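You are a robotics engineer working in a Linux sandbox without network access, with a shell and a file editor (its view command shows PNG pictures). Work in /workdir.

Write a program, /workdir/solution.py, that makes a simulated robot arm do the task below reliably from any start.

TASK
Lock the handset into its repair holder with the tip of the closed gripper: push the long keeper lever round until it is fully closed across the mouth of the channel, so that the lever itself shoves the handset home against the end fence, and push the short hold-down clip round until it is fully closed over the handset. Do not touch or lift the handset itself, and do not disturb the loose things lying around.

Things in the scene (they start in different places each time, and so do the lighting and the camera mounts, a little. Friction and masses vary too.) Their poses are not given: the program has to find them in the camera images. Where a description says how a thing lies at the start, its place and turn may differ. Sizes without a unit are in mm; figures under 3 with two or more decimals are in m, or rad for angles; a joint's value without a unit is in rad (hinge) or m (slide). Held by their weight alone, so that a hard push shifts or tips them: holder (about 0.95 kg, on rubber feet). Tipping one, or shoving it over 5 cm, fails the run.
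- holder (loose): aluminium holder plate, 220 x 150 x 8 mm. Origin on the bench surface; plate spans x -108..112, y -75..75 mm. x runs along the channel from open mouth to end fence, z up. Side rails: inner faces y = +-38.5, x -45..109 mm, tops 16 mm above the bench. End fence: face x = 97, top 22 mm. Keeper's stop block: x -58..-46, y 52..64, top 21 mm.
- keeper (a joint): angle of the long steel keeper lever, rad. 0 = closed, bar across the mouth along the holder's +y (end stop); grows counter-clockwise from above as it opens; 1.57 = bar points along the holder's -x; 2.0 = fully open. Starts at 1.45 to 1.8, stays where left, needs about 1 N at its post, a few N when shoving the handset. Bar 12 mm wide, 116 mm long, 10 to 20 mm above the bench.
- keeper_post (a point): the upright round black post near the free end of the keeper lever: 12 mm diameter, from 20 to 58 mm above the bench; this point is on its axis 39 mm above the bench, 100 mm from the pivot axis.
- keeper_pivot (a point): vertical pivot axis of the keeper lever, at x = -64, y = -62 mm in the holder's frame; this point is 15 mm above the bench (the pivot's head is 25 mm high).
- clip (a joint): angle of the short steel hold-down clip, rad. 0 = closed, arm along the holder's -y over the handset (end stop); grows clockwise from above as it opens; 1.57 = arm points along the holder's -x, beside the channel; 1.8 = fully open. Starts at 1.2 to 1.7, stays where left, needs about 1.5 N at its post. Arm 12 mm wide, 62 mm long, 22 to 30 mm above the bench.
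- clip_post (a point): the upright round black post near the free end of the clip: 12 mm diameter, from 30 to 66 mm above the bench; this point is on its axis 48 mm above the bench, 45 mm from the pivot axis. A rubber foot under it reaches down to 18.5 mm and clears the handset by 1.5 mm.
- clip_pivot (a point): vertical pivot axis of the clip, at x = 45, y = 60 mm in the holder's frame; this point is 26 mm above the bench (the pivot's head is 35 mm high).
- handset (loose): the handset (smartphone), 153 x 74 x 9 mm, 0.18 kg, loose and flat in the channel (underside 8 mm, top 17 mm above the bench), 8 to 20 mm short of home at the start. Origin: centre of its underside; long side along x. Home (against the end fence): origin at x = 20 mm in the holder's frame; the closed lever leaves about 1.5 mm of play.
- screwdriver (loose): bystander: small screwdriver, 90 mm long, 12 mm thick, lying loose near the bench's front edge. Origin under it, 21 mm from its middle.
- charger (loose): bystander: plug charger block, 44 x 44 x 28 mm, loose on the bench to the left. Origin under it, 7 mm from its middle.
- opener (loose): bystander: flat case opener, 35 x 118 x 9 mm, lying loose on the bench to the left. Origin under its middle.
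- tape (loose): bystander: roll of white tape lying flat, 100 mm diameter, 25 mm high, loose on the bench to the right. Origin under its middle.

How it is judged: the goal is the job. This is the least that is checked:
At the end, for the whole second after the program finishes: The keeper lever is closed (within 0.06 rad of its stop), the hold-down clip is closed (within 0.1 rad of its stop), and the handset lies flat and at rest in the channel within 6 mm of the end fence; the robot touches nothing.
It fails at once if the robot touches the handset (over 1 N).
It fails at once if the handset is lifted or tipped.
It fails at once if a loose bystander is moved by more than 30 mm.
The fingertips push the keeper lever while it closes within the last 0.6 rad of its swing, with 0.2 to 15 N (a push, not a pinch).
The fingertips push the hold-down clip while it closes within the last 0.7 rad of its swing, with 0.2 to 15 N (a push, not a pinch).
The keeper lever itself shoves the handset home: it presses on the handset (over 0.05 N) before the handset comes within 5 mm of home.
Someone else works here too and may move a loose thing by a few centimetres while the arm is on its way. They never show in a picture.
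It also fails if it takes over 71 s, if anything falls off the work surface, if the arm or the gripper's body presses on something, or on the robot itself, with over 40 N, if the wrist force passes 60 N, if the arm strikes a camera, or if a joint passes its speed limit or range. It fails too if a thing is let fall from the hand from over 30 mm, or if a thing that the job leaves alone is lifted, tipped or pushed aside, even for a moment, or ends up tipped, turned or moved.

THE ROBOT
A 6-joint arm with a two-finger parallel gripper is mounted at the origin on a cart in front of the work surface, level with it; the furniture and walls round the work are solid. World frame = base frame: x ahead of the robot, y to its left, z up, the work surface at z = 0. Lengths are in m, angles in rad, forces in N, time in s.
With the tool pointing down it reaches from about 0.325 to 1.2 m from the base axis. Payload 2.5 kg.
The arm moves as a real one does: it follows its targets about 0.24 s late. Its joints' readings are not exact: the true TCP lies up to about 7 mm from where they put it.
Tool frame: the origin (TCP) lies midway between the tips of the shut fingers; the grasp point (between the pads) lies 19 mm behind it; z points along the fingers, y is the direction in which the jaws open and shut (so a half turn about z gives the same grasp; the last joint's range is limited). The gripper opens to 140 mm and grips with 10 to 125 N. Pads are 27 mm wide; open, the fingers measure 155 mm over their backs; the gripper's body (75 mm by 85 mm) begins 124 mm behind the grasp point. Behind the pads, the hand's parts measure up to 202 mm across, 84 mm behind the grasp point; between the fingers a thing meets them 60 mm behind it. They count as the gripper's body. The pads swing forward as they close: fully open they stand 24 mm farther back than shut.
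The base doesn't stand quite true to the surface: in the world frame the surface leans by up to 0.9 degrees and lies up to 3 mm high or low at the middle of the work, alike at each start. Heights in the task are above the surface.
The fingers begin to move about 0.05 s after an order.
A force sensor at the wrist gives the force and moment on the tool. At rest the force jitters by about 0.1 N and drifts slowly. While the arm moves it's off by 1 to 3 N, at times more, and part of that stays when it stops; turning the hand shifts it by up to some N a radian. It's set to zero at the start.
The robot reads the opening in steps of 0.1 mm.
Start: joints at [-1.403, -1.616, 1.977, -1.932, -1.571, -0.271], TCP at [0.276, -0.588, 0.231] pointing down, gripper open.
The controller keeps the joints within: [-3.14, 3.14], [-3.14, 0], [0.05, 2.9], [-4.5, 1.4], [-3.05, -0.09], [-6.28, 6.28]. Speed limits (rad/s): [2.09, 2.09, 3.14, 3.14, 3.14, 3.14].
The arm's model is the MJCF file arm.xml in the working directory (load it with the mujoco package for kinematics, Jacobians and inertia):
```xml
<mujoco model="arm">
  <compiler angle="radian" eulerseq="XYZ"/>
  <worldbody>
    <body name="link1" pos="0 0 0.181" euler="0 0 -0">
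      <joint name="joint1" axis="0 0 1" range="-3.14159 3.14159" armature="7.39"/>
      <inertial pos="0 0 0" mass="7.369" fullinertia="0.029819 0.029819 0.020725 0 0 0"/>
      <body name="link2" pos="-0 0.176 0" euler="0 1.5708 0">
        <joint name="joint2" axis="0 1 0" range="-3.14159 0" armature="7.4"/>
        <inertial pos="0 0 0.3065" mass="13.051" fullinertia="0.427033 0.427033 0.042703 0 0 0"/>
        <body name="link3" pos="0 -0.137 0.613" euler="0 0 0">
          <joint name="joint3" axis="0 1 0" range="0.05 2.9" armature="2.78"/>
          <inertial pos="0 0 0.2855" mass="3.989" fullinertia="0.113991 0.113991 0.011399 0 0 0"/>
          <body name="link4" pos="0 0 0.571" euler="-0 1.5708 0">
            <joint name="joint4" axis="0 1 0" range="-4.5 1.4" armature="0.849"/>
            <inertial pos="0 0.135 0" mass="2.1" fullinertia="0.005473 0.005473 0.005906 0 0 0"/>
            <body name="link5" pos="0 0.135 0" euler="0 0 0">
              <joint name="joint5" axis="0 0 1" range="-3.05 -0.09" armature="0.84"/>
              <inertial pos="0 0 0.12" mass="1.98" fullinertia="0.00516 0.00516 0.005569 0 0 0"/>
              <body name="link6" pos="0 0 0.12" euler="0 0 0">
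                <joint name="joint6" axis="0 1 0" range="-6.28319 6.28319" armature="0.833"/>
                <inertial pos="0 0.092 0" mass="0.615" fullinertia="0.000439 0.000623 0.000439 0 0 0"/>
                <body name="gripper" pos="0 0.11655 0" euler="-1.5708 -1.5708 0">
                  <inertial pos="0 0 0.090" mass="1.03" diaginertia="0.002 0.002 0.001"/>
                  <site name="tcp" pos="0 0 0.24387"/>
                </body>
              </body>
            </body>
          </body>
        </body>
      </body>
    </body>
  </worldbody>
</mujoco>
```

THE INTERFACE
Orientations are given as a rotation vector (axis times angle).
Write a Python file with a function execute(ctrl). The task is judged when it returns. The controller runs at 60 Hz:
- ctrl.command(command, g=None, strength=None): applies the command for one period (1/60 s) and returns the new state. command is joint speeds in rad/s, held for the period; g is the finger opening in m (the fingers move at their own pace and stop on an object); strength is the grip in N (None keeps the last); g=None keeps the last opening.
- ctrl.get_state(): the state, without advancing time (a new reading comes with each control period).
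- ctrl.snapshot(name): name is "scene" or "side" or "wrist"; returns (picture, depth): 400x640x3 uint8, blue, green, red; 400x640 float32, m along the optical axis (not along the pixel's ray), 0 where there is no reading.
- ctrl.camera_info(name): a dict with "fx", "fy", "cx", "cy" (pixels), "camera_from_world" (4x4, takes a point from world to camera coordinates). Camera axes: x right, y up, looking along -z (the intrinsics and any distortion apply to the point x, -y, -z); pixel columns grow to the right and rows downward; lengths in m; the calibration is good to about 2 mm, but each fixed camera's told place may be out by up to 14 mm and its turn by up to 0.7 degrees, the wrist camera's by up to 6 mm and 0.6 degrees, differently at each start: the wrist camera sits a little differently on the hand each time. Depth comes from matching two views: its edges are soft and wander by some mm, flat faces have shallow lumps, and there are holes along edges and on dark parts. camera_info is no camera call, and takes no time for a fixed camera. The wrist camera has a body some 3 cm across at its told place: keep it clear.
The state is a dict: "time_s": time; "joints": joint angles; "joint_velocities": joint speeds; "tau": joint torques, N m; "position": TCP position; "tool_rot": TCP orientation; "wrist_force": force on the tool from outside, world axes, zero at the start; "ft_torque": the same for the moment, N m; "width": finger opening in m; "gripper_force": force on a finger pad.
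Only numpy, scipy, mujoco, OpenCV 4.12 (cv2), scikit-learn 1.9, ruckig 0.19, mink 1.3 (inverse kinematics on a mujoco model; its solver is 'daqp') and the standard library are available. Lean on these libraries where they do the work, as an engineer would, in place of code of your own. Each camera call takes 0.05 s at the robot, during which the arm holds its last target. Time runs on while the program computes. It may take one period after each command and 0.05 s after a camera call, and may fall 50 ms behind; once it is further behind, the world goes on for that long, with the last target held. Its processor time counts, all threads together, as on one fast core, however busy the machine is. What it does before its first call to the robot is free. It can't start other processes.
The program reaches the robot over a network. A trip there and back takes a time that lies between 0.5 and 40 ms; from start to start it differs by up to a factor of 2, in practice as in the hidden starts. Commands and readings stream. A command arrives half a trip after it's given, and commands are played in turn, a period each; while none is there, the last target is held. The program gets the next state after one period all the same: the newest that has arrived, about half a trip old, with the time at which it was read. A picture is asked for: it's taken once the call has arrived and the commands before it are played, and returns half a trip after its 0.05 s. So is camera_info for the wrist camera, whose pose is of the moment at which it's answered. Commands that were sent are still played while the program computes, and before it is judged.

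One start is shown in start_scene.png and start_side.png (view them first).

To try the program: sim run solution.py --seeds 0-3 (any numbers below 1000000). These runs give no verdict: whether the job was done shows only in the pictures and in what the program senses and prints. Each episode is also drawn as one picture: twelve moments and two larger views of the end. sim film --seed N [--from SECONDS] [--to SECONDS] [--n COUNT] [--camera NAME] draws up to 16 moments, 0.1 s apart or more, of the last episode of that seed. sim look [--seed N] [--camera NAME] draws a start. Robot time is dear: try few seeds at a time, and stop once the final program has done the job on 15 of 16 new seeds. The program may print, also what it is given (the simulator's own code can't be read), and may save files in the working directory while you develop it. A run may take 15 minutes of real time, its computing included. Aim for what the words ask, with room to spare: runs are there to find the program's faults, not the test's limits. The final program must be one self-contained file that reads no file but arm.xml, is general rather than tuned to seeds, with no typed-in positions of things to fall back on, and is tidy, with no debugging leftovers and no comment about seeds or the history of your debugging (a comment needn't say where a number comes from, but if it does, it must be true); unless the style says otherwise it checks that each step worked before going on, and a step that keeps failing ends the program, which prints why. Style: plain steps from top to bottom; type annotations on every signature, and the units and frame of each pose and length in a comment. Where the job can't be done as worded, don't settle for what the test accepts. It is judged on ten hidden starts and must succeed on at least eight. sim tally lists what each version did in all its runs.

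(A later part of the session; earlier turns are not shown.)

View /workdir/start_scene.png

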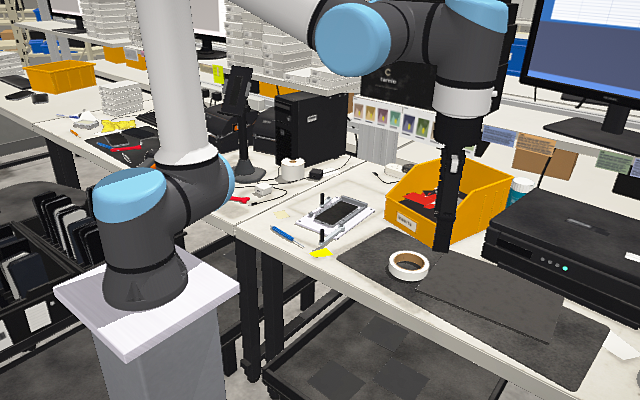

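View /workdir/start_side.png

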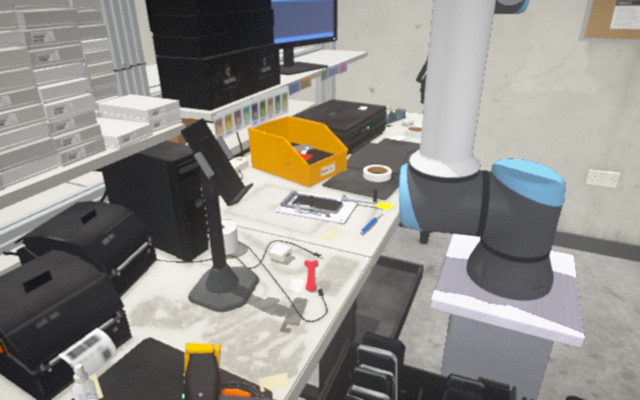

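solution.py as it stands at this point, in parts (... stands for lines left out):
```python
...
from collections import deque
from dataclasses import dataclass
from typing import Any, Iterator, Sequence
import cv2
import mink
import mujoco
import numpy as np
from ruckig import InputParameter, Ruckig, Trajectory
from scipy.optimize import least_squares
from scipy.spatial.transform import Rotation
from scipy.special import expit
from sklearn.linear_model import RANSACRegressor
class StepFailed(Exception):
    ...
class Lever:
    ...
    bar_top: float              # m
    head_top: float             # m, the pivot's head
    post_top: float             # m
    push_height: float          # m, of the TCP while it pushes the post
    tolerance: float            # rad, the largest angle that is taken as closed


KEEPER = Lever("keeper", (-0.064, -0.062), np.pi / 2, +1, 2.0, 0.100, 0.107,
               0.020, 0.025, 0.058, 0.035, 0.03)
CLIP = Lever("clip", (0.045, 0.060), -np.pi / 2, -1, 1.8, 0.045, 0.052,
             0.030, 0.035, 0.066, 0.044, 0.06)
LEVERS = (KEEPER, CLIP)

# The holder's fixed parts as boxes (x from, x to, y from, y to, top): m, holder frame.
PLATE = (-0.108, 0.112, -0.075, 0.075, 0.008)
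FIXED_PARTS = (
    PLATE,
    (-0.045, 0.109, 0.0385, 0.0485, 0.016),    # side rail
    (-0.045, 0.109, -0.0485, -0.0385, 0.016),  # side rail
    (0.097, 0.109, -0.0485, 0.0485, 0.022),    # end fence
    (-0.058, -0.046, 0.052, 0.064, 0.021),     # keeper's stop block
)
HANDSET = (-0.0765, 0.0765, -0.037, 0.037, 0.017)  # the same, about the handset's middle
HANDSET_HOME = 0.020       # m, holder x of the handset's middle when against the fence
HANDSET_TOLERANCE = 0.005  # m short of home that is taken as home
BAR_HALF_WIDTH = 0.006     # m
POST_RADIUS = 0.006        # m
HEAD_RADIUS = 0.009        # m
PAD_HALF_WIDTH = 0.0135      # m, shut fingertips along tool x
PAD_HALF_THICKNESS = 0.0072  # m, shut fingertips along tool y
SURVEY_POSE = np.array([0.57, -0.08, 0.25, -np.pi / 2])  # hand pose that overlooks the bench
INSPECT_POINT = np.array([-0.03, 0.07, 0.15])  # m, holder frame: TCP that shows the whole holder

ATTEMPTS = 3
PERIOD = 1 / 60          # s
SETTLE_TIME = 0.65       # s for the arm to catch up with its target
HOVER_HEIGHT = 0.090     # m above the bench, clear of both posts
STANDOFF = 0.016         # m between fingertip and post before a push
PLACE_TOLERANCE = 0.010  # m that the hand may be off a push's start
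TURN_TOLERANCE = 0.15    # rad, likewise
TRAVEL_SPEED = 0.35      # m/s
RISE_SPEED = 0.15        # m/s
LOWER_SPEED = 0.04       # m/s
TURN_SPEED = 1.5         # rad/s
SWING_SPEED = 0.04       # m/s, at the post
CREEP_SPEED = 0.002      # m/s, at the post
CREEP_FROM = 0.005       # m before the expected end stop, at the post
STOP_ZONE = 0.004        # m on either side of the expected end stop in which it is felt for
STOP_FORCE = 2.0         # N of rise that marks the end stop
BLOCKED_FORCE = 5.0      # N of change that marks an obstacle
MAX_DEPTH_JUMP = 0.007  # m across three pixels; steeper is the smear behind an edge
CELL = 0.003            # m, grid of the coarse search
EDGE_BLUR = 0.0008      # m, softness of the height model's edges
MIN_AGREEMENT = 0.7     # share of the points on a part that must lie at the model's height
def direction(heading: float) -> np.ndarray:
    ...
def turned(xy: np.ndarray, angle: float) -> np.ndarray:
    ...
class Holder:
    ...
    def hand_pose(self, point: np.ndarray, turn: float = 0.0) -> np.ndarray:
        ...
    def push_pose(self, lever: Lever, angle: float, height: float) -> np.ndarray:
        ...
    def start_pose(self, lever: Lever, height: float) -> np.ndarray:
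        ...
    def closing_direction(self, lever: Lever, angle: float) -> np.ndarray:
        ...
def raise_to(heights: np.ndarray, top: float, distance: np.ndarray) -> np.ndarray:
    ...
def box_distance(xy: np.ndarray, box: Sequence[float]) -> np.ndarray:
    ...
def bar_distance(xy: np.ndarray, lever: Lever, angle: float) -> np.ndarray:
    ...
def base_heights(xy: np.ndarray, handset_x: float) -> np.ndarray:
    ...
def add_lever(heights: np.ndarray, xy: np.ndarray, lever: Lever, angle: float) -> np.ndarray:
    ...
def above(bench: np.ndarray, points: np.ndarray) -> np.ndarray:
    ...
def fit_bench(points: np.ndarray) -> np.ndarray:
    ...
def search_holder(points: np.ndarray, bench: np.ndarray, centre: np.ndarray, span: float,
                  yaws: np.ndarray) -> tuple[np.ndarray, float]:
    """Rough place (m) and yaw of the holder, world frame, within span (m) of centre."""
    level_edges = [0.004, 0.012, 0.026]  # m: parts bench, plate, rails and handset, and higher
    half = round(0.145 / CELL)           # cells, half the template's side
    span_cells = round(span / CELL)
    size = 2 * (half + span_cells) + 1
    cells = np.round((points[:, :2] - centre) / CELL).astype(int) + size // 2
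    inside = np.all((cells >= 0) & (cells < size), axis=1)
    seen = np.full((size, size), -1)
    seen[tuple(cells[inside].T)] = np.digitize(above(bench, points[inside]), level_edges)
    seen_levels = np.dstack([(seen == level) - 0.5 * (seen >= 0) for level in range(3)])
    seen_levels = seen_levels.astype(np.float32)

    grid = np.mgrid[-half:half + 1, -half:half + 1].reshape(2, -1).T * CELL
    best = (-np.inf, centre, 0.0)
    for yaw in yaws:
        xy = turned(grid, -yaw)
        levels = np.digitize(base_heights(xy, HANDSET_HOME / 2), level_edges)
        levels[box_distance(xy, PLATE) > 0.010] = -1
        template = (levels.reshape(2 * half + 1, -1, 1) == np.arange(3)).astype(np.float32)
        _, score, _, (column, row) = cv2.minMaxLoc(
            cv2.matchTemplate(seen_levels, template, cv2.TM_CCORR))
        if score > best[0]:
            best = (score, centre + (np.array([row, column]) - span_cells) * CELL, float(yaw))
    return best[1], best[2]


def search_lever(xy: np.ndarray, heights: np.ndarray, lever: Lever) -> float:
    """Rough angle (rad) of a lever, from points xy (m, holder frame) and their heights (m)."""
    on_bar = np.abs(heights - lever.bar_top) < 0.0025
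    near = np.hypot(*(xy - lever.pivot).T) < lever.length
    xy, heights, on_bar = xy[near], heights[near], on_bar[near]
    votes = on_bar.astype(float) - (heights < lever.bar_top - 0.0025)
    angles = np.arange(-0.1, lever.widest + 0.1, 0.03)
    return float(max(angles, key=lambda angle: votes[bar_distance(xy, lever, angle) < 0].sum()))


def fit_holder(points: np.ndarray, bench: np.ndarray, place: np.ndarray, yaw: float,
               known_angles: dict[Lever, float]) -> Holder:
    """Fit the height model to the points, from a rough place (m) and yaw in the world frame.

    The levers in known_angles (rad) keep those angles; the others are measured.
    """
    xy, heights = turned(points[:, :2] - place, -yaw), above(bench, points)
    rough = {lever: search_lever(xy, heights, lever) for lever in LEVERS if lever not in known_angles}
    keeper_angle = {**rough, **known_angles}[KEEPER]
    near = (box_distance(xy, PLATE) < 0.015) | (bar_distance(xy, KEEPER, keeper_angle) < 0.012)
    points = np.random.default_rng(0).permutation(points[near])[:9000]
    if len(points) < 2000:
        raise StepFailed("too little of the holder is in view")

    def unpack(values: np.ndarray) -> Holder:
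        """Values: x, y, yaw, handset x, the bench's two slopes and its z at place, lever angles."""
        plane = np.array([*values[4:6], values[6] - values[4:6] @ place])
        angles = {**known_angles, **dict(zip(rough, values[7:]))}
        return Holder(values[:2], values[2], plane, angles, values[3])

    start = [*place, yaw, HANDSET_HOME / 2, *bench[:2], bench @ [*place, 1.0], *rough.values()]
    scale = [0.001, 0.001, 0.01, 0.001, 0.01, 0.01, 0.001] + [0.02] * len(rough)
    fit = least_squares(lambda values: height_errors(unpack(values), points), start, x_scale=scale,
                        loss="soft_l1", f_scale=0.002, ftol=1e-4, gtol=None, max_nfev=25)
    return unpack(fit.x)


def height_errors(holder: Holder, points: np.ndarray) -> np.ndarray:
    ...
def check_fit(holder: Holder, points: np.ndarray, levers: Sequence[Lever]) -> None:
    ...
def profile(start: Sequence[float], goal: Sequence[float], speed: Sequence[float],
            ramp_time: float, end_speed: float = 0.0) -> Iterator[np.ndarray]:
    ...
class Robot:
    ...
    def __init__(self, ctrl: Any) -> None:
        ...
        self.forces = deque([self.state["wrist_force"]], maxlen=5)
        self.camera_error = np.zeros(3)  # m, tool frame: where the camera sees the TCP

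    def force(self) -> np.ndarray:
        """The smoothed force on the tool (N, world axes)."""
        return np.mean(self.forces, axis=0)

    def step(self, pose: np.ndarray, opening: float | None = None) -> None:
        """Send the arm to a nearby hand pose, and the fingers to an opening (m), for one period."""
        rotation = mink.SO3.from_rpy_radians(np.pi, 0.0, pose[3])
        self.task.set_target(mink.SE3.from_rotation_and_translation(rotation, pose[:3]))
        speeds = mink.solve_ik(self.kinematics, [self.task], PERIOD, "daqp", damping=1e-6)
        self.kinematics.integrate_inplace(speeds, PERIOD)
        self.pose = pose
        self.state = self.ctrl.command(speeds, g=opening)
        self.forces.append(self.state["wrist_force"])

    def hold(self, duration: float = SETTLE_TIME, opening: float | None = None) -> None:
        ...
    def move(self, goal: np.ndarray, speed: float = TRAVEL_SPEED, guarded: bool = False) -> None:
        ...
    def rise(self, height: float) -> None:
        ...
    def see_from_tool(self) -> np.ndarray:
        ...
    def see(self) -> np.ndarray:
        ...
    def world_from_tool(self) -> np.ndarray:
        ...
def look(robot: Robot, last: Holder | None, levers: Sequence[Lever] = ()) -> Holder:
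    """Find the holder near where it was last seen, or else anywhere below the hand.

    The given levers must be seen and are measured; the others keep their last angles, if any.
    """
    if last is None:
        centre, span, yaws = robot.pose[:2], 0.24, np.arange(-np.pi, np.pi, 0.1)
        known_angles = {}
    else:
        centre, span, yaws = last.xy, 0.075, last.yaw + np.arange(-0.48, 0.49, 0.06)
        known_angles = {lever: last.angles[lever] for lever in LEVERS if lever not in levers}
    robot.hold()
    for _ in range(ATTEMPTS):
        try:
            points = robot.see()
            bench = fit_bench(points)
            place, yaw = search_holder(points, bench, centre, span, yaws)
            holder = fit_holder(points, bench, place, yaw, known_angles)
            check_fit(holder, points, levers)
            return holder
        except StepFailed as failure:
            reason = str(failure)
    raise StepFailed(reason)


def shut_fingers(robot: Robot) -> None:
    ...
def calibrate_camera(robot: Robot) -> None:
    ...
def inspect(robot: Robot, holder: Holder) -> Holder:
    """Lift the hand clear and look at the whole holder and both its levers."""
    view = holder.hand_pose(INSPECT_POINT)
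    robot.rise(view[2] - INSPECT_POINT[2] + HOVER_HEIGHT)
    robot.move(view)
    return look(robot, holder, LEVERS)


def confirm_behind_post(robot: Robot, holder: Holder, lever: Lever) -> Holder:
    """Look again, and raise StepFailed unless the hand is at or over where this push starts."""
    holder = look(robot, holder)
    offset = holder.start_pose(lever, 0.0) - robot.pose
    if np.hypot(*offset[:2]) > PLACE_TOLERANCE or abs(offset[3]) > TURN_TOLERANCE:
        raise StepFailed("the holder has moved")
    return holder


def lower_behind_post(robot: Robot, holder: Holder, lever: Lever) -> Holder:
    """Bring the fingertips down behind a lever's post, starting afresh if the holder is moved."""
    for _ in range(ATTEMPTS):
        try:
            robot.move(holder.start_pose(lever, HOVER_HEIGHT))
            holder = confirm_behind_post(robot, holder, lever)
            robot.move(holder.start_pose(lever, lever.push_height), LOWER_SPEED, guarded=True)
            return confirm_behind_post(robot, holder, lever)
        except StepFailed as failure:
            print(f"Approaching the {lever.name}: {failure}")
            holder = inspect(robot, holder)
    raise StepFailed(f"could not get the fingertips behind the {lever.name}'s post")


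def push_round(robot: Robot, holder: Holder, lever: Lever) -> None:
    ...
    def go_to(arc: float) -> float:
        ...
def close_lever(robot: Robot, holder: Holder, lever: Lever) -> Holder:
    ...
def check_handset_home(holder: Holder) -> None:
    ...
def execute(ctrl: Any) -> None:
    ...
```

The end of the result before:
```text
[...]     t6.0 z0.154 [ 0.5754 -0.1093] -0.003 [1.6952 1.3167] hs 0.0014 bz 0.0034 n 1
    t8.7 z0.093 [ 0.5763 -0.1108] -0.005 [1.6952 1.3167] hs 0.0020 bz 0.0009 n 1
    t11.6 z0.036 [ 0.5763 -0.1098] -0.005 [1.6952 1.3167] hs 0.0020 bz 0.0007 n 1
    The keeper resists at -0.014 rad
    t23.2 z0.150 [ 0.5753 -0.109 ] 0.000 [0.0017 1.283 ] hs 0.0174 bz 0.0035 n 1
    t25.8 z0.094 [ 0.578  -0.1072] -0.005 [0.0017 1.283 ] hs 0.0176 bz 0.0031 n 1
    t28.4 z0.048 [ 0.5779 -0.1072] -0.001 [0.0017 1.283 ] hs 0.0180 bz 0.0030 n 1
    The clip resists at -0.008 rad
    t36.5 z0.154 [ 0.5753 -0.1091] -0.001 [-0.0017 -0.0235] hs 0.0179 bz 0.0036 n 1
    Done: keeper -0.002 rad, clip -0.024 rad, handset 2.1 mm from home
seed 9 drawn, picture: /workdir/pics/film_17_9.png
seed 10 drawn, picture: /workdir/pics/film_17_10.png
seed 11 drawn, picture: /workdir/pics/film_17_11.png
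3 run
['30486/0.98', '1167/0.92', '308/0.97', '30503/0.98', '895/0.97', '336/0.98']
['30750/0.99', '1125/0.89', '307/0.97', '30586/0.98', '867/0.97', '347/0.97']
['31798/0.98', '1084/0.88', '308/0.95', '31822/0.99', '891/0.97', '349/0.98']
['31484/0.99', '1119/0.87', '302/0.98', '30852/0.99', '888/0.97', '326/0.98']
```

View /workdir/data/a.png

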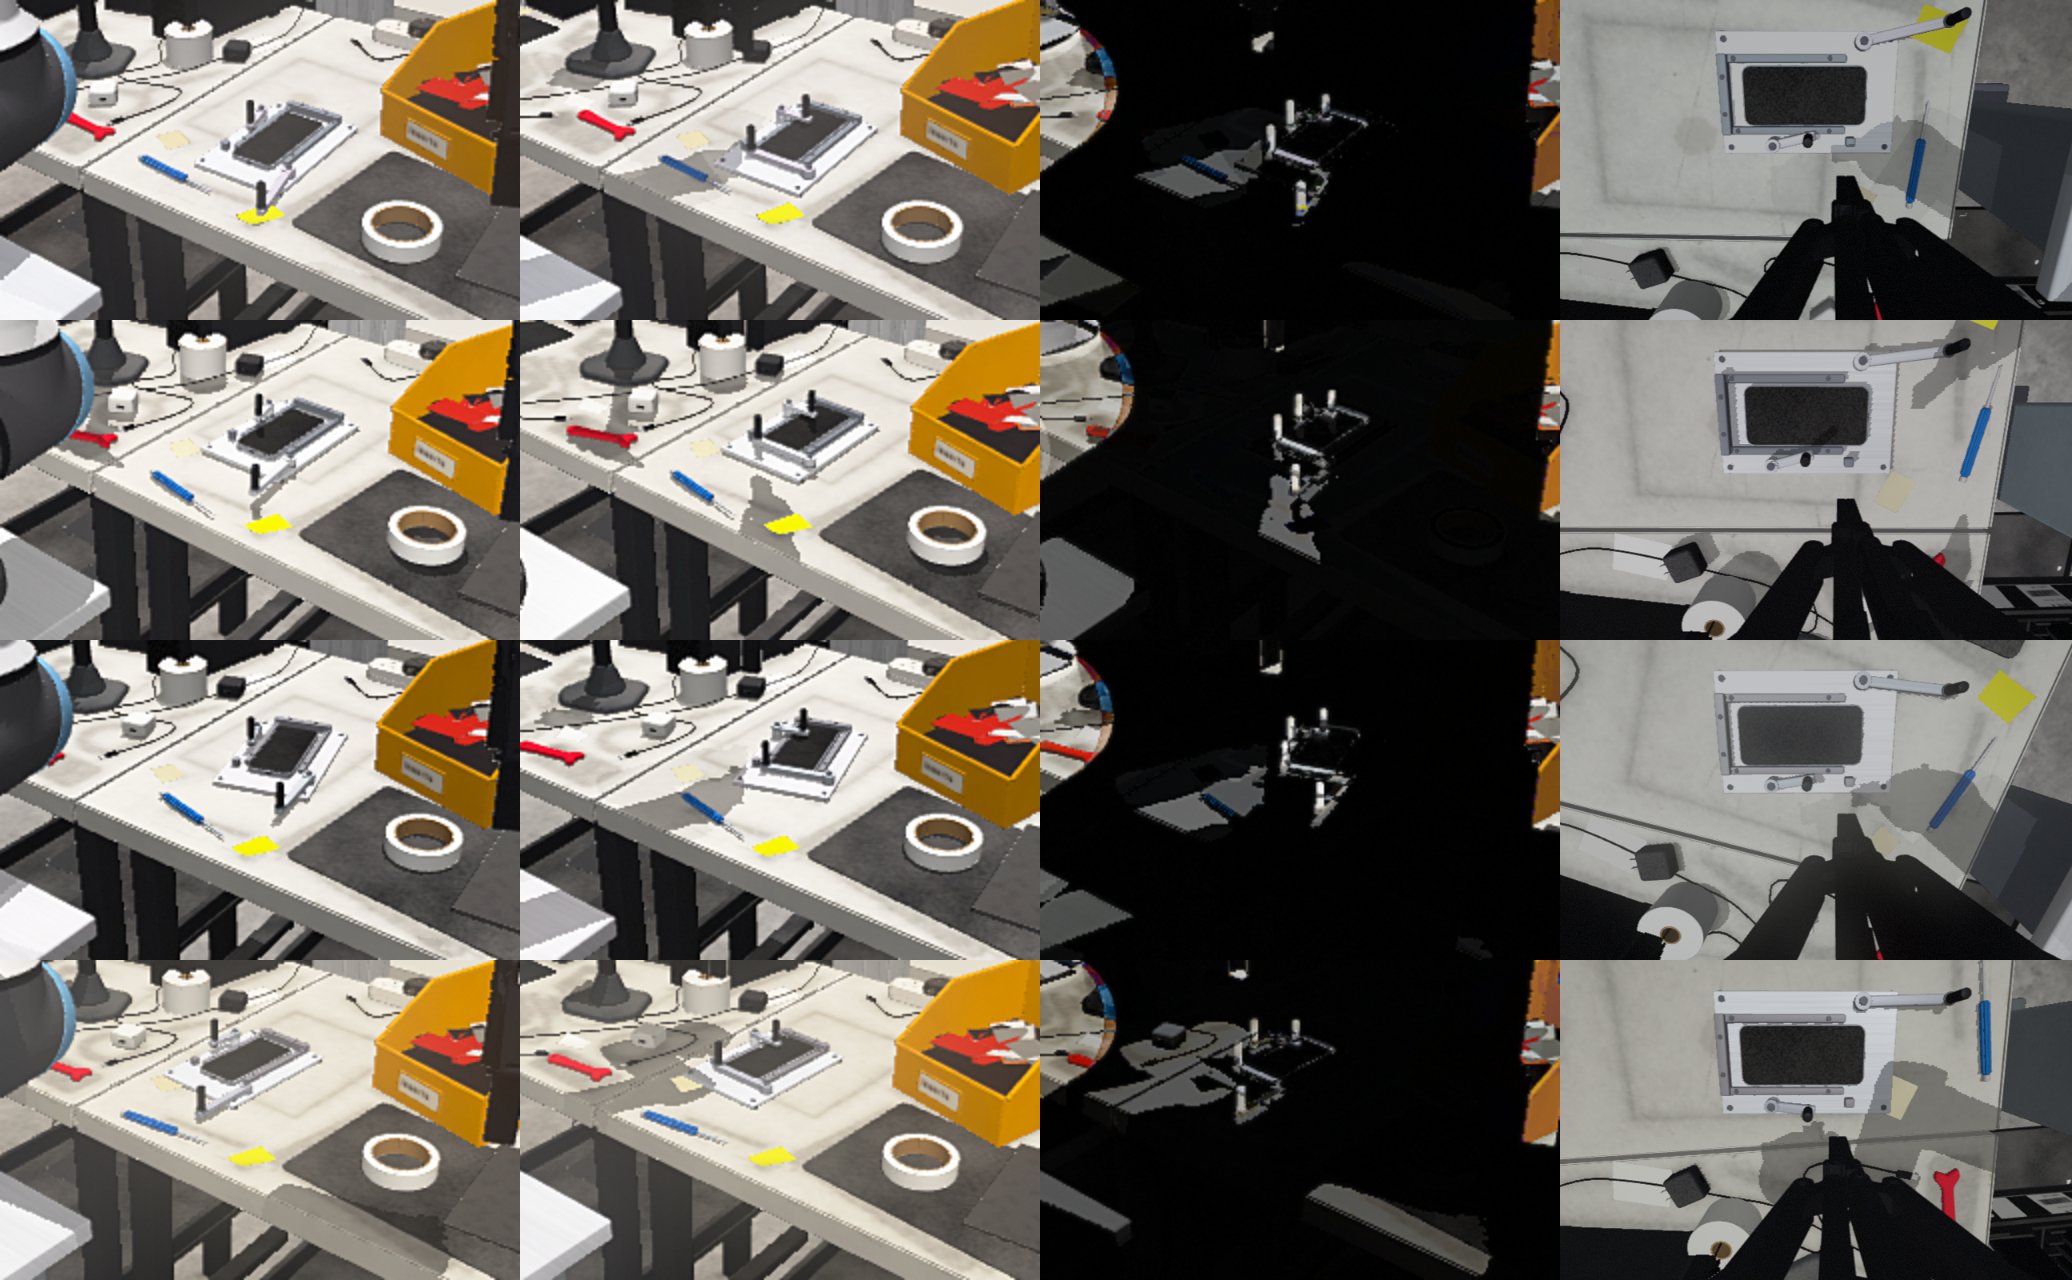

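```bash
cd /workdir; python3 - <<'E'
s=open('solution.py').read()
def rep(a,b):
    global s
    assert a in s,a
    s=s.replace(a,b)
rep('''    view = holder.hand_pose(INSPECT_POINT)
    robot.rise(view[2] - INSPECT_POINT[2] + HOVER_HEIGHT)
    robot.move(view)
    return look(robot, holder, LEVERS)
''','''    for _ in range(ATTEMPTS):
        view = holder.hand_pose(INSPECT_POINT)
        robot.rise(view[2] - INSPECT_POINT[2] + HOVER_HEIGHT)
        robot.move(view)
        holder = look(robot, holder)
        if robot.is_in_line_with(holder.hand_pose(INSPECT_POINT)):
            return look(robot, holder, LEVERS)
    raise StepFailed("the holder does not stay in one place")
''')
rep('''    offset = holder.start_pose(lever, 0.0) - robot.pose
    if np.hypot(*offset[:2]) > PLACE_TOLERANCE or abs(offset[3]) > TURN_TOLERANCE:
''','''    if not robot.is_in_line_with(holder.start_pose(lever, lever.push_height)):
''')
rep('''    def step(self''','''    def is_in_line_with(self, pose: np.ndarray) -> bool:
        """Whether the hand stands at this hand pose, leaving its height aside."""
        offset = pose - self.pose
        return bool(np.hypot(*offset[:2]) < PLACE_TOLERANCE and abs(offset[3]) < TURN_TOLERANCE)

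    def step(self''')
rep("# m that the hand may be off a push's start","# m off the wanted place beyond which the holder counts as moved")
rep('''    fit = least_squares(lambda values: height_errors(unpack(values), points), start, x_scale=scale,
                        loss="soft_l1", f_scale=0.002, ftol=1e-4, gtol=None, max_nfev=25)''','''    fit = least_squares(residuals, start, x_scale=scale, loss="soft_l1", f_scale=0.002,
                        ftol=1e-4, gtol=None, max_nfev=25)''')
rep('''    start = [*place, yaw, HAND''','''    def residuals(values: np.ndarray) -> np.ndarray:
        return height_errors(unpack(values), points)

    start = [*place, yaw, HAND''')
rep('''    return float(max(angles, key=lambda angle: votes[bar_distance(xy, lever, angle) < 0].sum()))''','''    scores = [votes[bar_distance(xy, lever, angle) < 0].sum() for angle in angles]
    return float(angles[np.argmax(scores)])''')
rep('''KEEPER = Lever("keeper", (-0.064, -0.062), np.pi / 2, +1, 2.0, 0.100, 0.107,
               0.020, 0.025, 0.058, 0.035, 0.03)
CLIP = Lever("clip", (0.045, 0.060), -np.pi / 2, -1, 1.8, 0.045, 0.052,
             0.030, 0.035, 0.066, 0.044, 0.06)''','''KEEPER = Lever("keeper", pivot=(-0.064, -0.062), closed_heading=np.pi / 2, sense=+1, widest=2.0,
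               reach=0.100, length=0.107, bar_top=0.020, head_top=0.025, post_top=0.058,
               push_height=0.035, tolerance=0.03)
CLIP = Lever("clip", pivot=(0.045, 0.060), closed_heading=-np.pi / 2, sense=-1, widest=1.8,
             reach=0.045, length=0.052, bar_top=0.030, head_top=0.035, post_top=0.066,
             push_height=0.044, tolerance=0.06)''')
rep("# m: parts bench, plate, rails and handset, and higher","# m, between bench, plate, rails or handset, and higher")
open('solution.py','w').write(s)
E
sed -n '/^# -* the steps/,$p' solution.py; sim run solution.py --seeds 100-107
```

```text
# ---------------------------------------------------------------- the steps

def look(robot: Robot, last: Holder | None, levers: Sequence[Lever] = ()) -> Holder:
    """Find the holder near where it was last seen, or else anywhere below the hand.

    The given levers must be seen and are measured; the others keep their last angles, if any.
    """
    if last is None:
        centre, span, yaws = robot.pose[:2], 0.24, np.arange(-np.pi, np.pi, 0.1)
        known_angles = {}
    else:
        centre, span, yaws = last.xy, 0.075, last.yaw + np.arange(-0.48, 0.49, 0.06)
        known_angles = {lever: last.angles[lever] for lever in LEVERS if lever not in levers}
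    robot.hold()
    for _ in range(ATTEMPTS):
        try:
            points = robot.see()
            bench = fit_bench(points)
            place, yaw = search_holder(points, bench, centre, span, yaws)
            holder = fit_holder(points, bench, place, yaw, known_angles)
            check_fit(holder, points, levers)
            return holder
        except StepFailed as failure:
            reason = str(failure)
    raise StepFailed(reason)


def shut_fingers(robot: Robot) -> None:
    """Shut the gripper."""
    for _ in range(30):
        robot.hold(0.1, opening=0.0)
        if robot.state["width"] < 0.0005:
            robot.hold(0.2)
            return
    raise StepFailed("the gripper does not shut")


def calibrate_camera(robot: Robot) -> None:
    """Measure how far to the side of their true place the camera sees the shut fingertips."""
    points = np.vstack([robot.see_from_tool() for _ in range(3)])
    pads = points[(np.abs(points[:, 2] + 0.030) < 0.015) & (np.hypot(*points[:, :2].T) < 0.035)]
    if len(pads) < 200:
        raise StepFailed("the fingertips are not in the wrist camera's picture")
    face_x = np.median(pads[:, 0])
    face = pads[np.abs(pads[:, 0] - face_x) < 0.001]
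    middle_y = np.mean(np.percentile(face[:, 1], [5, 95]))
    robot.camera_error = np.array([face_x - PAD_HALF_WIDTH, middle_y, 0.0])
    if np.linalg.norm(robot.camera_error) > 0.014:
        raise StepFailed("the wrist camera sees the fingertips far from where they are")


def inspect(robot: Robot, holder: Holder) -> Holder:
    """Lift the hand clear and look at the whole holder and both its levers."""
    for _ in range(ATTEMPTS):
        view = holder.hand_pose(INSPECT_POINT)
        robot.rise(view[2] - INSPECT_POINT[2] + HOVER_HEIGHT)
        robot.move(view)
        holder = look(robot, holder)
        if robot.is_in_line_with(holder.hand_pose(INSPECT_POINT)):
            return look(robot, holder, LEVERS)
    raise StepFailed("the holder does not stay in one place")


def confirm_behind_post(robot: Robot, holder: Holder, lever: Lever) -> Holder:
    """Look again, and raise StepFailed unless the hand is at or over where this push starts."""
    holder = look(robot, holder)
    if not robot.is_in_line_with(holder.start_pose(lever, lever.push_height)):
        raise StepFailed("the holder has moved")
    return holder


def lower_behind_post(robot: Robot, holder: Holder, lever: Lever) -> Holder:
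    """Bring the fingertips down behind a lever's post, starting afresh if the holder is moved."""
    for _ in range(ATTEMPTS):
        try:
            robot.move(holder.start_pose(lever, HOVER_HEIGHT))
            holder = confirm_behind_post(robot, holder, lever)
            robot.move(holder.start_pose(lever, lever.push_height), LOWER_SPEED, guarded=True)
            return confirm_behind_post(robot, holder, lever)
        except StepFailed as failure:
            print(f"Approaching the {lever.name}: {failure}")
            holder = inspect(robot, holder)
    raise StepFailed(f"could not get the fingertips behind the {lever.name}'s post")


def push_round(robot: Robot, holder: Holder, lever: Lever) -> None:
    """Push a lever's post round to its end stop, or as far as it will go, and back away."""
    def go_to(arc: float) -> float:
        """Step to where the post is arc (m) from closed; give the push (N) plus the sensor's offset."""
        angle = arc / lever.reach
        robot.step(holder.push_pose(lever, angle, lever.push_height))
        return -robot.force() @ holder.closing_direction(lever, angle)

    robot.move(holder.start_pose(lever, lever.push_height), LOWER_SPEED)
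    start = holder.angles[lever] * lever.reach + STANDOFF
    swing = [arc for (arc,) in profile([start], [CREEP_FROM], [SWING_SPEED], 0.6, -CREEP_SPEED)]
    creep = np.arange(CREEP_FROM, -STOP_ZONE, -CREEP_SPEED * PERIOD)
    pushes = deque(maxlen=round(1.0 / PERIOD))  # the last second's, whose median follows the offset
    for arc in [*swing, *creep]:
        pushes.append(go_to(arc))
        if pushes[-1] - np.median(pushes) > (STOP_FORCE if arc < STOP_ZONE else BLOCKED_FORCE):
            print(f"The {lever.name} resists at {arc / lever.reach:.3f} rad")
            break
    for (arc,) in profile([arc], [arc + STANDOFF / 2], [SWING_SPEED], 0.15):
        go_to(arc)


def close_lever(robot: Robot, holder: Holder, lever: Lever) -> Holder:
    """Push a lever until it is seen to be closed."""
    for _ in range(ATTEMPTS):
        holder = lower_behind_post(robot, holder, lever)
        push_round(robot, holder, lever)
        holder = inspect(robot, holder)
        if holder.angles[lever] < lever.tolerance:
            return holder
    raise StepFailed(f"the {lever.name} stays {holder.angles[lever]:.2f} rad open")


def check_handset_home(holder: Holder) -> None:
    """Raise StepFailed unless the keeper is closed and the handset lies at the end fence."""
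    gap = HANDSET_HOME - holder.handset_x
    if holder.angles[KEEPER] > KEEPER.tolerance or gap > HANDSET_TOLERANCE:
        raise StepFailed(f"the handset is {1000 * gap:.1f} mm short of home, "
                         f"with the keeper at {holder.angles[KEEPER]:.3f} rad")


def execute(ctrl: Any) -> None:
    """Do the job, or print why it could not be done."""
    robot = Robot(ctrl)
    try:
        robot.move(SURVEY_POSE)
        holder = look(robot, None)
        shut_fingers(robot)
        calibrate_camera(robot)
        holder = inspect(robot, holder)
        holder = close_lever(robot, holder, KEEPER)
        check_handset_home(holder)
        holder = close_lever(robot, holder, CLIP)
        check_handset_home(holder)
    except StepFailed as failure:
        robot.hold()
        print(f"Stopped: {failure}")
        return
    print(f"Done: keeper {holder.angles[KEEPER]:.3f} rad, clip {holder.angles[CLIP]:.3f} rad, "
          f"handset {1000 * (HANDSET_HOME - holder.handset_x):.1f} mm from home")
seed 100: ran (40.42 s, 2.83 s of it while the program computed)
  peaks (forces smoothed over 0.04 s; joint_speed as a share of its limit): {'wrist_N': 6.97, 'joint_speed': 0.57}
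  printed:
    The keeper resists at -0.008 rad
    The clip resists at -0.021 rad
    Done: keeper -0.002 rad, clip -0.023 rad, handset 2.2 mm from home
seed 101: ran (41.54 s, 3.02 s of it while the program computed)
  peaks (forces smoothed over 0.04 s; joint_speed as a share of its limit): {'wrist_N': 6.93, 'joint_speed': 0.58}
  printed:
    The keeper resists at -0.024 rad
    The clip resists at 0.017 rad
    Done: keeper 0.001 rad, clip -0.005 rad, handset 2.9 mm from home
seed 102: ran (41.39 s, 2.97 s of it while the program computed)
  peaks (forces smoothed over 0.04 s; joint_speed as a share of its limit): {'wrist_N': 7.6, 'joint_speed': 0.56}
  printed:
    The keeper resists at -0.013 rad
    The clip resists at 0.002 rad
    Done: keeper 0.001 rad, clip -0.021 rad, handset 2.3 mm from home
seed 103: ran (40.73 s, 3.12 s of it while the program computed)
  peaks (forces smoothed over 0.04 s; joint_speed as a share of its limit): {'wrist_N': 6.97, 'joint_speed': 0.57}
  printed:
    The keeper resists at -0.014 rad
    The clip resists at -0.001 rad
    Done: keeper 0.002 rad, clip -0.007 rad, handset 2.1 mm from home
seed 104: ran (41.14 s, 2.92 s of it while the program computed)
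  peaks (forces smoothed over 0.04 s; joint_speed as a share of its limit): {'wrist_N': 6.72, 'joint_speed': 0.56}
  printed:
    The keeper resists at -0.008 rad
    The clip resists at -0.001 rad
    Done: keeper -0.003 rad, clip -0.001 rad, handset 2.3 mm from home
seed 105: ran (41.36 s, 3.08 s of it while the program computed)
  peaks (forces smoothed over 0.04 s; joint_speed as a share of its limit): {'wrist_N': 7.0, 'joint_speed': 0.55}
  printed:
    The keeper resists at -0.024 rad
    The clip resists at 0.007 rad
    Done: keeper 0.001 rad, clip -0.008 rad, handset 2.7 mm from home
seed 106: ran (41.38 s, 3.11 s of it while the program computed)
  peaks (forces smoothed over 0.04 s; joint_speed as a share of its limit): {'wrist_N': 5.72, 'joint_speed': 0.56}
  printed:
    The keeper resists at -0.010 rad
    The clip resists at -0.016 rad
    Done: keeper -0.002 rad, clip -0.027 rad, handset 2.5 mm from home
seed 107: ran (40.97 s, 2.93 s of it while the program computed)
  peaks (forces smoothed over 0.04 s; joint_speed as a share of its limit): {'wrist_N': 6.41, 'joint_speed': 0.56}
  printed:
    The keeper resists at -0.020 rad
    The clip resists at -0.003 rad
    Done: keeper 0.000 rad, clip -0.021 rad, handset 2.6 mm from home
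seed 100 drawn, picture: /workdir/pics/film_25_100.png
seed 101 drawn, picture: /workdir/pics/film_25_101.png
seed 102 drawn, picture: /workdir/pics/film_25_102.png
seed 103 drawn, picture: /workdir/pics/film_25_103.png
seed 104 drawn, picture: /workdir/pics/film_25_104.png
seed 105 drawn, picture: /workdir/pics/film_25_105.png
seed 106 drawn, picture: /workdir/pics/film_25_106.png
seed 107 drawn, picture: /workdir/pics/film_25_107.png
8 run
```

```bash
cd /workdir; sim run solution.py --seeds 108-115; python3 - <<'E'
import cv2,glob,numpy as np
ims=[cv2.imread(glob.glob('pics/film_*_%d.png'%s)[0]) for s in range(100,116)]
t=[cv2.resize(i[675:1000,50:600],(480,284)) for i in ims]
cv2.imwrite('data/end.png',np.vstack([np.hstack(t[k:k+4]) for k in range(0,16,4)]))
t=[np.hstack([cv2.resize(i[y+80:y+180,x+90:x+230],(238,170),interpolation=cv2.INTER_CUBIC) for x,y in((0,0),(900,450))]) for i in ims]
cv2.imwrite('data/se.png',np.vstack([np.hstack(t[k:k+4]) for k in range(0,16,4)]))
E
sim tally
```

View /workdir/data/end.png

View /workdir/data/se.png

```text
seed 108: ran (40.88 s, 3.0 s of it while the program computed)
  peaks (forces smoothed over 0.04 s; joint_speed as a share of its limit): {'wrist_N': 7.63, 'joint_speed': 0.56}
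  printed:
    The keeper resists at -0.005 rad
    The clip resists at -0.010 rad
    Done: keeper -0.001 rad, clip -0.011 rad, handset 2.0 mm from home
seed 109: ran (40.95 s, 3.1 s of it while the program computed)
  peaks (forces smoothed over 0.04 s; joint_speed as a share of its limit): {'wrist_N': 7.08, 'joint_speed': 0.58}
  printed:
    The keeper resists at -0.006 rad
    The clip resists at -0.004 rad
    Done: keeper -0.002 rad, clip 0.008 rad, handset 2.1 mm from home
seed 110: ran (40.51 s, 2.82 s of it while the program computed)
  peaks (forces smoothed over 0.04 s; joint_speed as a share of its limit): {'wrist_N': 7.02, 'joint_speed': 0.56}
  printed:
    The keeper resists at -0.013 rad
    The clip resists at -0.011 rad
    Done: keeper 0.003 rad, clip 0.006 rad, handset 2.5 mm from home
seed 111: ran (41.33 s, 3.1 s of it while the program computed)
  peaks (forces smoothed over 0.04 s; joint_speed as a share of its limit): {'wrist_N': 5.45, 'joint_speed': 0.57}
  printed:
    The keeper resists at -0.019 rad
    The clip resists at -0.002 rad
    Done: keeper 0.006 rad, clip -0.011 rad, handset 2.5 mm from home
seed 112: ran (41.41 s, 3.05 s of it while the program computed)
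  peaks (forces smoothed over 0.04 s; joint_speed as a share of its limit): {'wrist_N': 7.11, 'joint_speed': 0.56}
  printed:
    The keeper resists at -0.026 rad
    The clip resists at 0.010 rad
    Done: keeper 0.007 rad, clip -0.022 rad, handset 2.6 mm from home
seed 113: ran (40.12 s, 2.88 s of it while the program computed)
  peaks (forces smoothed over 0.04 s; joint_speed as a share of its limit): {'wrist_N': 6.68, 'joint_speed': 0.57}
  printed:
    The keeper resists at -0.009 rad
    The clip resists at -0.001 rad
    Done: keeper 0.005 rad, clip -0.030 rad, handset 2.3 mm from home
seed 114: ran (40.02 s, 2.91 s of it while the program computed)
  peaks (forces smoothed over 0.04 s; joint_speed as a share of its limit): {'wrist_N': 6.33, 'joint_speed': 0.56}
  printed:
    The keeper resists at -0.015 rad
    The clip resists at -0.002 rad
    Done: keeper 0.007 rad, clip -0.013 rad, handset 2.3 mm from home
seed 115: ran (40.41 s, 3.02 s of it while the program computed)
  peaks (forces smoothed over 0.04 s; joint_speed as a share of its limit): {'wrist_N': 5.13, 'joint_speed': 0.57}
  printed:
    The keeper resists at -0.008 rad
    The clip resists at -0.018 rad
    Done: keeper 0.007 rad, clip 0.006 rad, handset 2.3 mm from home
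seed 108 drawn, picture: /workdir/pics/film_33_108.png
seed 109 drawn, picture: /workdir/pics/film_33_109.png
seed 110 drawn, picture: /workdir/pics/film_33_110.png
seed 111 drawn, picture: /workdir/pics/film_33_111.png
seed 112 drawn, picture: /workdir/pics/film_33_112.png
seed 113 drawn, picture: /workdir/pics/film_33_113.png
seed 114 drawn, picture: /workdir/pics/film_33_114.png
seed 115 drawn, picture: /workdir/pics/film_33_115.png
8 run
version 1, probe0.py: 1 runs, on seeds 1; peak wrist force 0 N, highest fall 0 mm, largest shift of a thing to be left alone 0 mm
version 2, probe1.py: 3 runs, on seeds 1-3; peak wrist force 2 N, highest fall 0 mm, largest shift of a thing to be left alone 0 mm
version 3, dev.py: 2 runs, on seeds 1-2; peak wrist force 10 N, highest fall 0 mm, largest shift of a thing to be left alone 0 mm
version 4, dev.py: 4 runs, on seeds 2-5; peak wrist force 8 N, highest fall 0 mm, largest shift of a thing to be left alone 0 mm
version 5, dev.py: 3 runs, on seeds 6-8; peak wrist force 8 N, highest fall 0 mm, largest shift of a thing to be left alone 0 mm
version 6, dev.py: 1 runs, on seeds 6; peak wrist force 7 N, highest fall 0 mm, largest shift of a thing to be left alone 0 mm
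version 7, dev.py: 3 runs, on seeds 9-11; peak wrist force 8 N, highest fall 0 mm, largest shift of a thing to be left alone 0 mm
version 8, solution.py as it stands: 16 runs, on seeds 100-115; peak wrist force 8 N, highest fall 0 mm, largest shift of a thing to be left alone 0 mm
```

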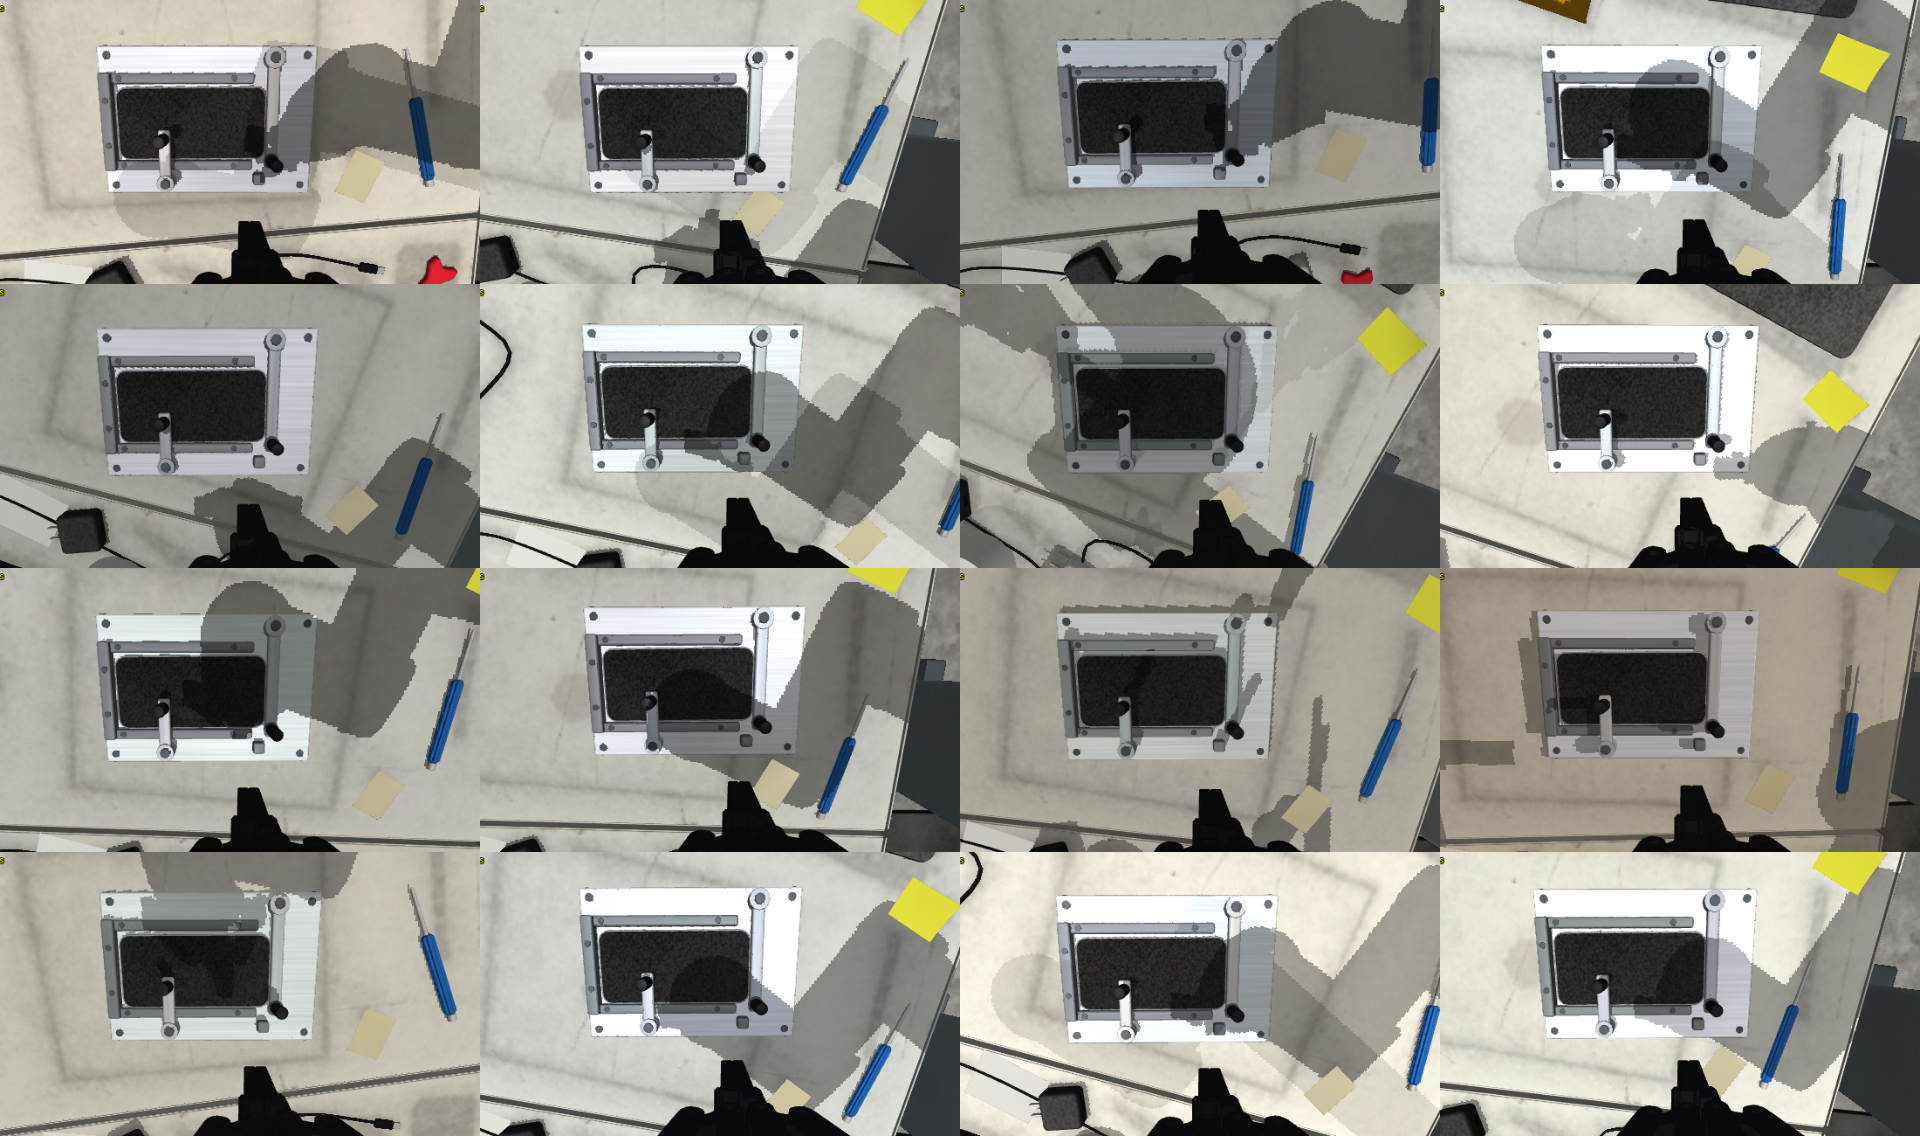

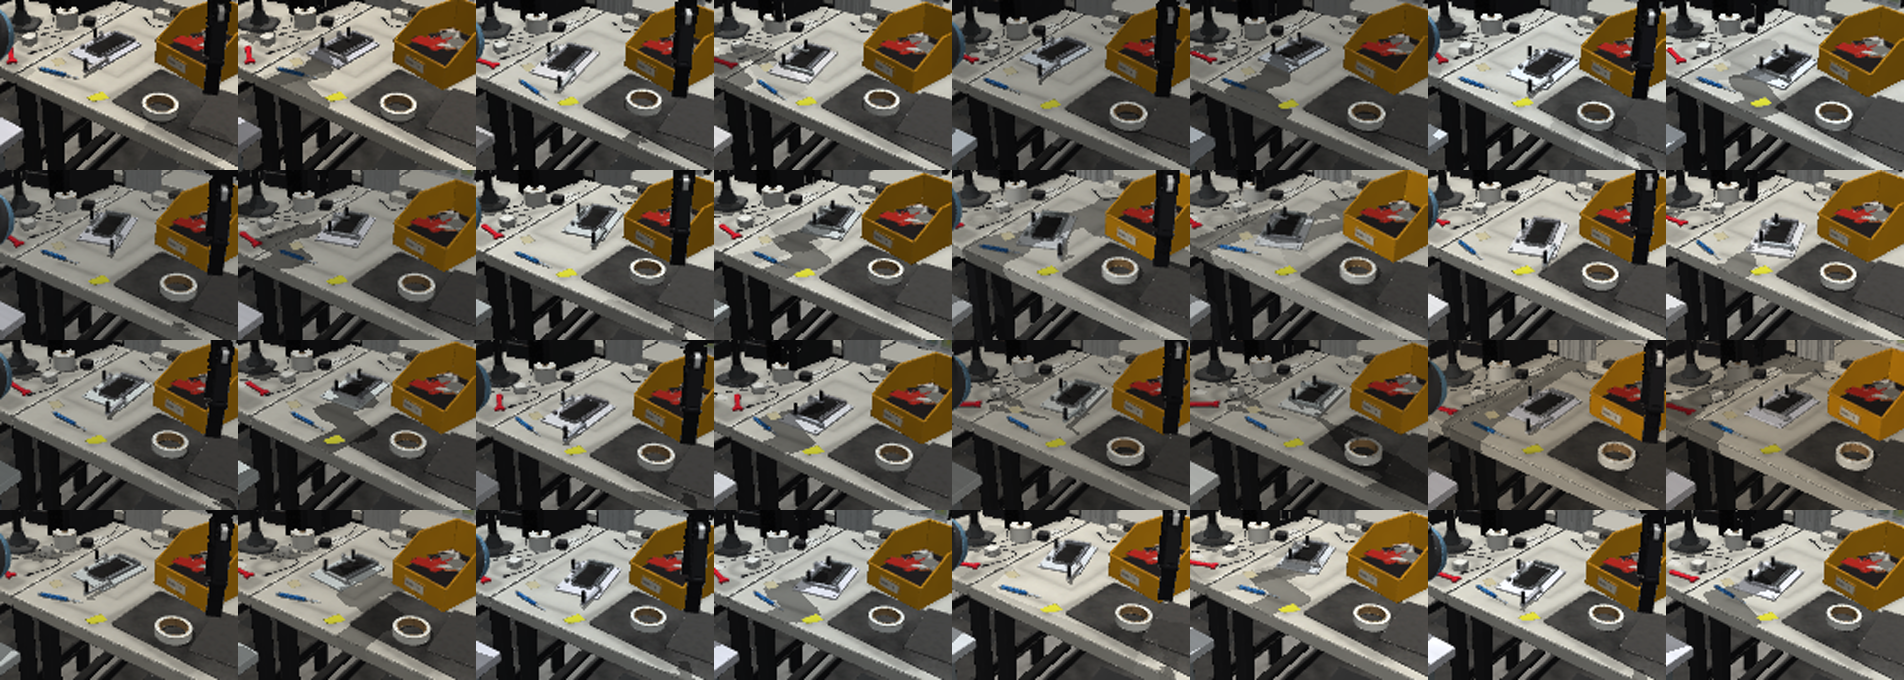

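```bash
cd /workdir; rm -rf probe0.py probe1.py dev.py off.py an.py agree.py diff.py v0.py v1.py v2.py v3.py data __pycache__; ls; sim tally | tail -1
```

```text
arm.xml
pics
solution.py
start_scene.png
start_side.png
version 8, solution.py as it stands: 16 runs, on seeds 100-115; peak wrist force 8 N, highest fall 0 mm, largest shift of a thing to be left alone 0 mm
```

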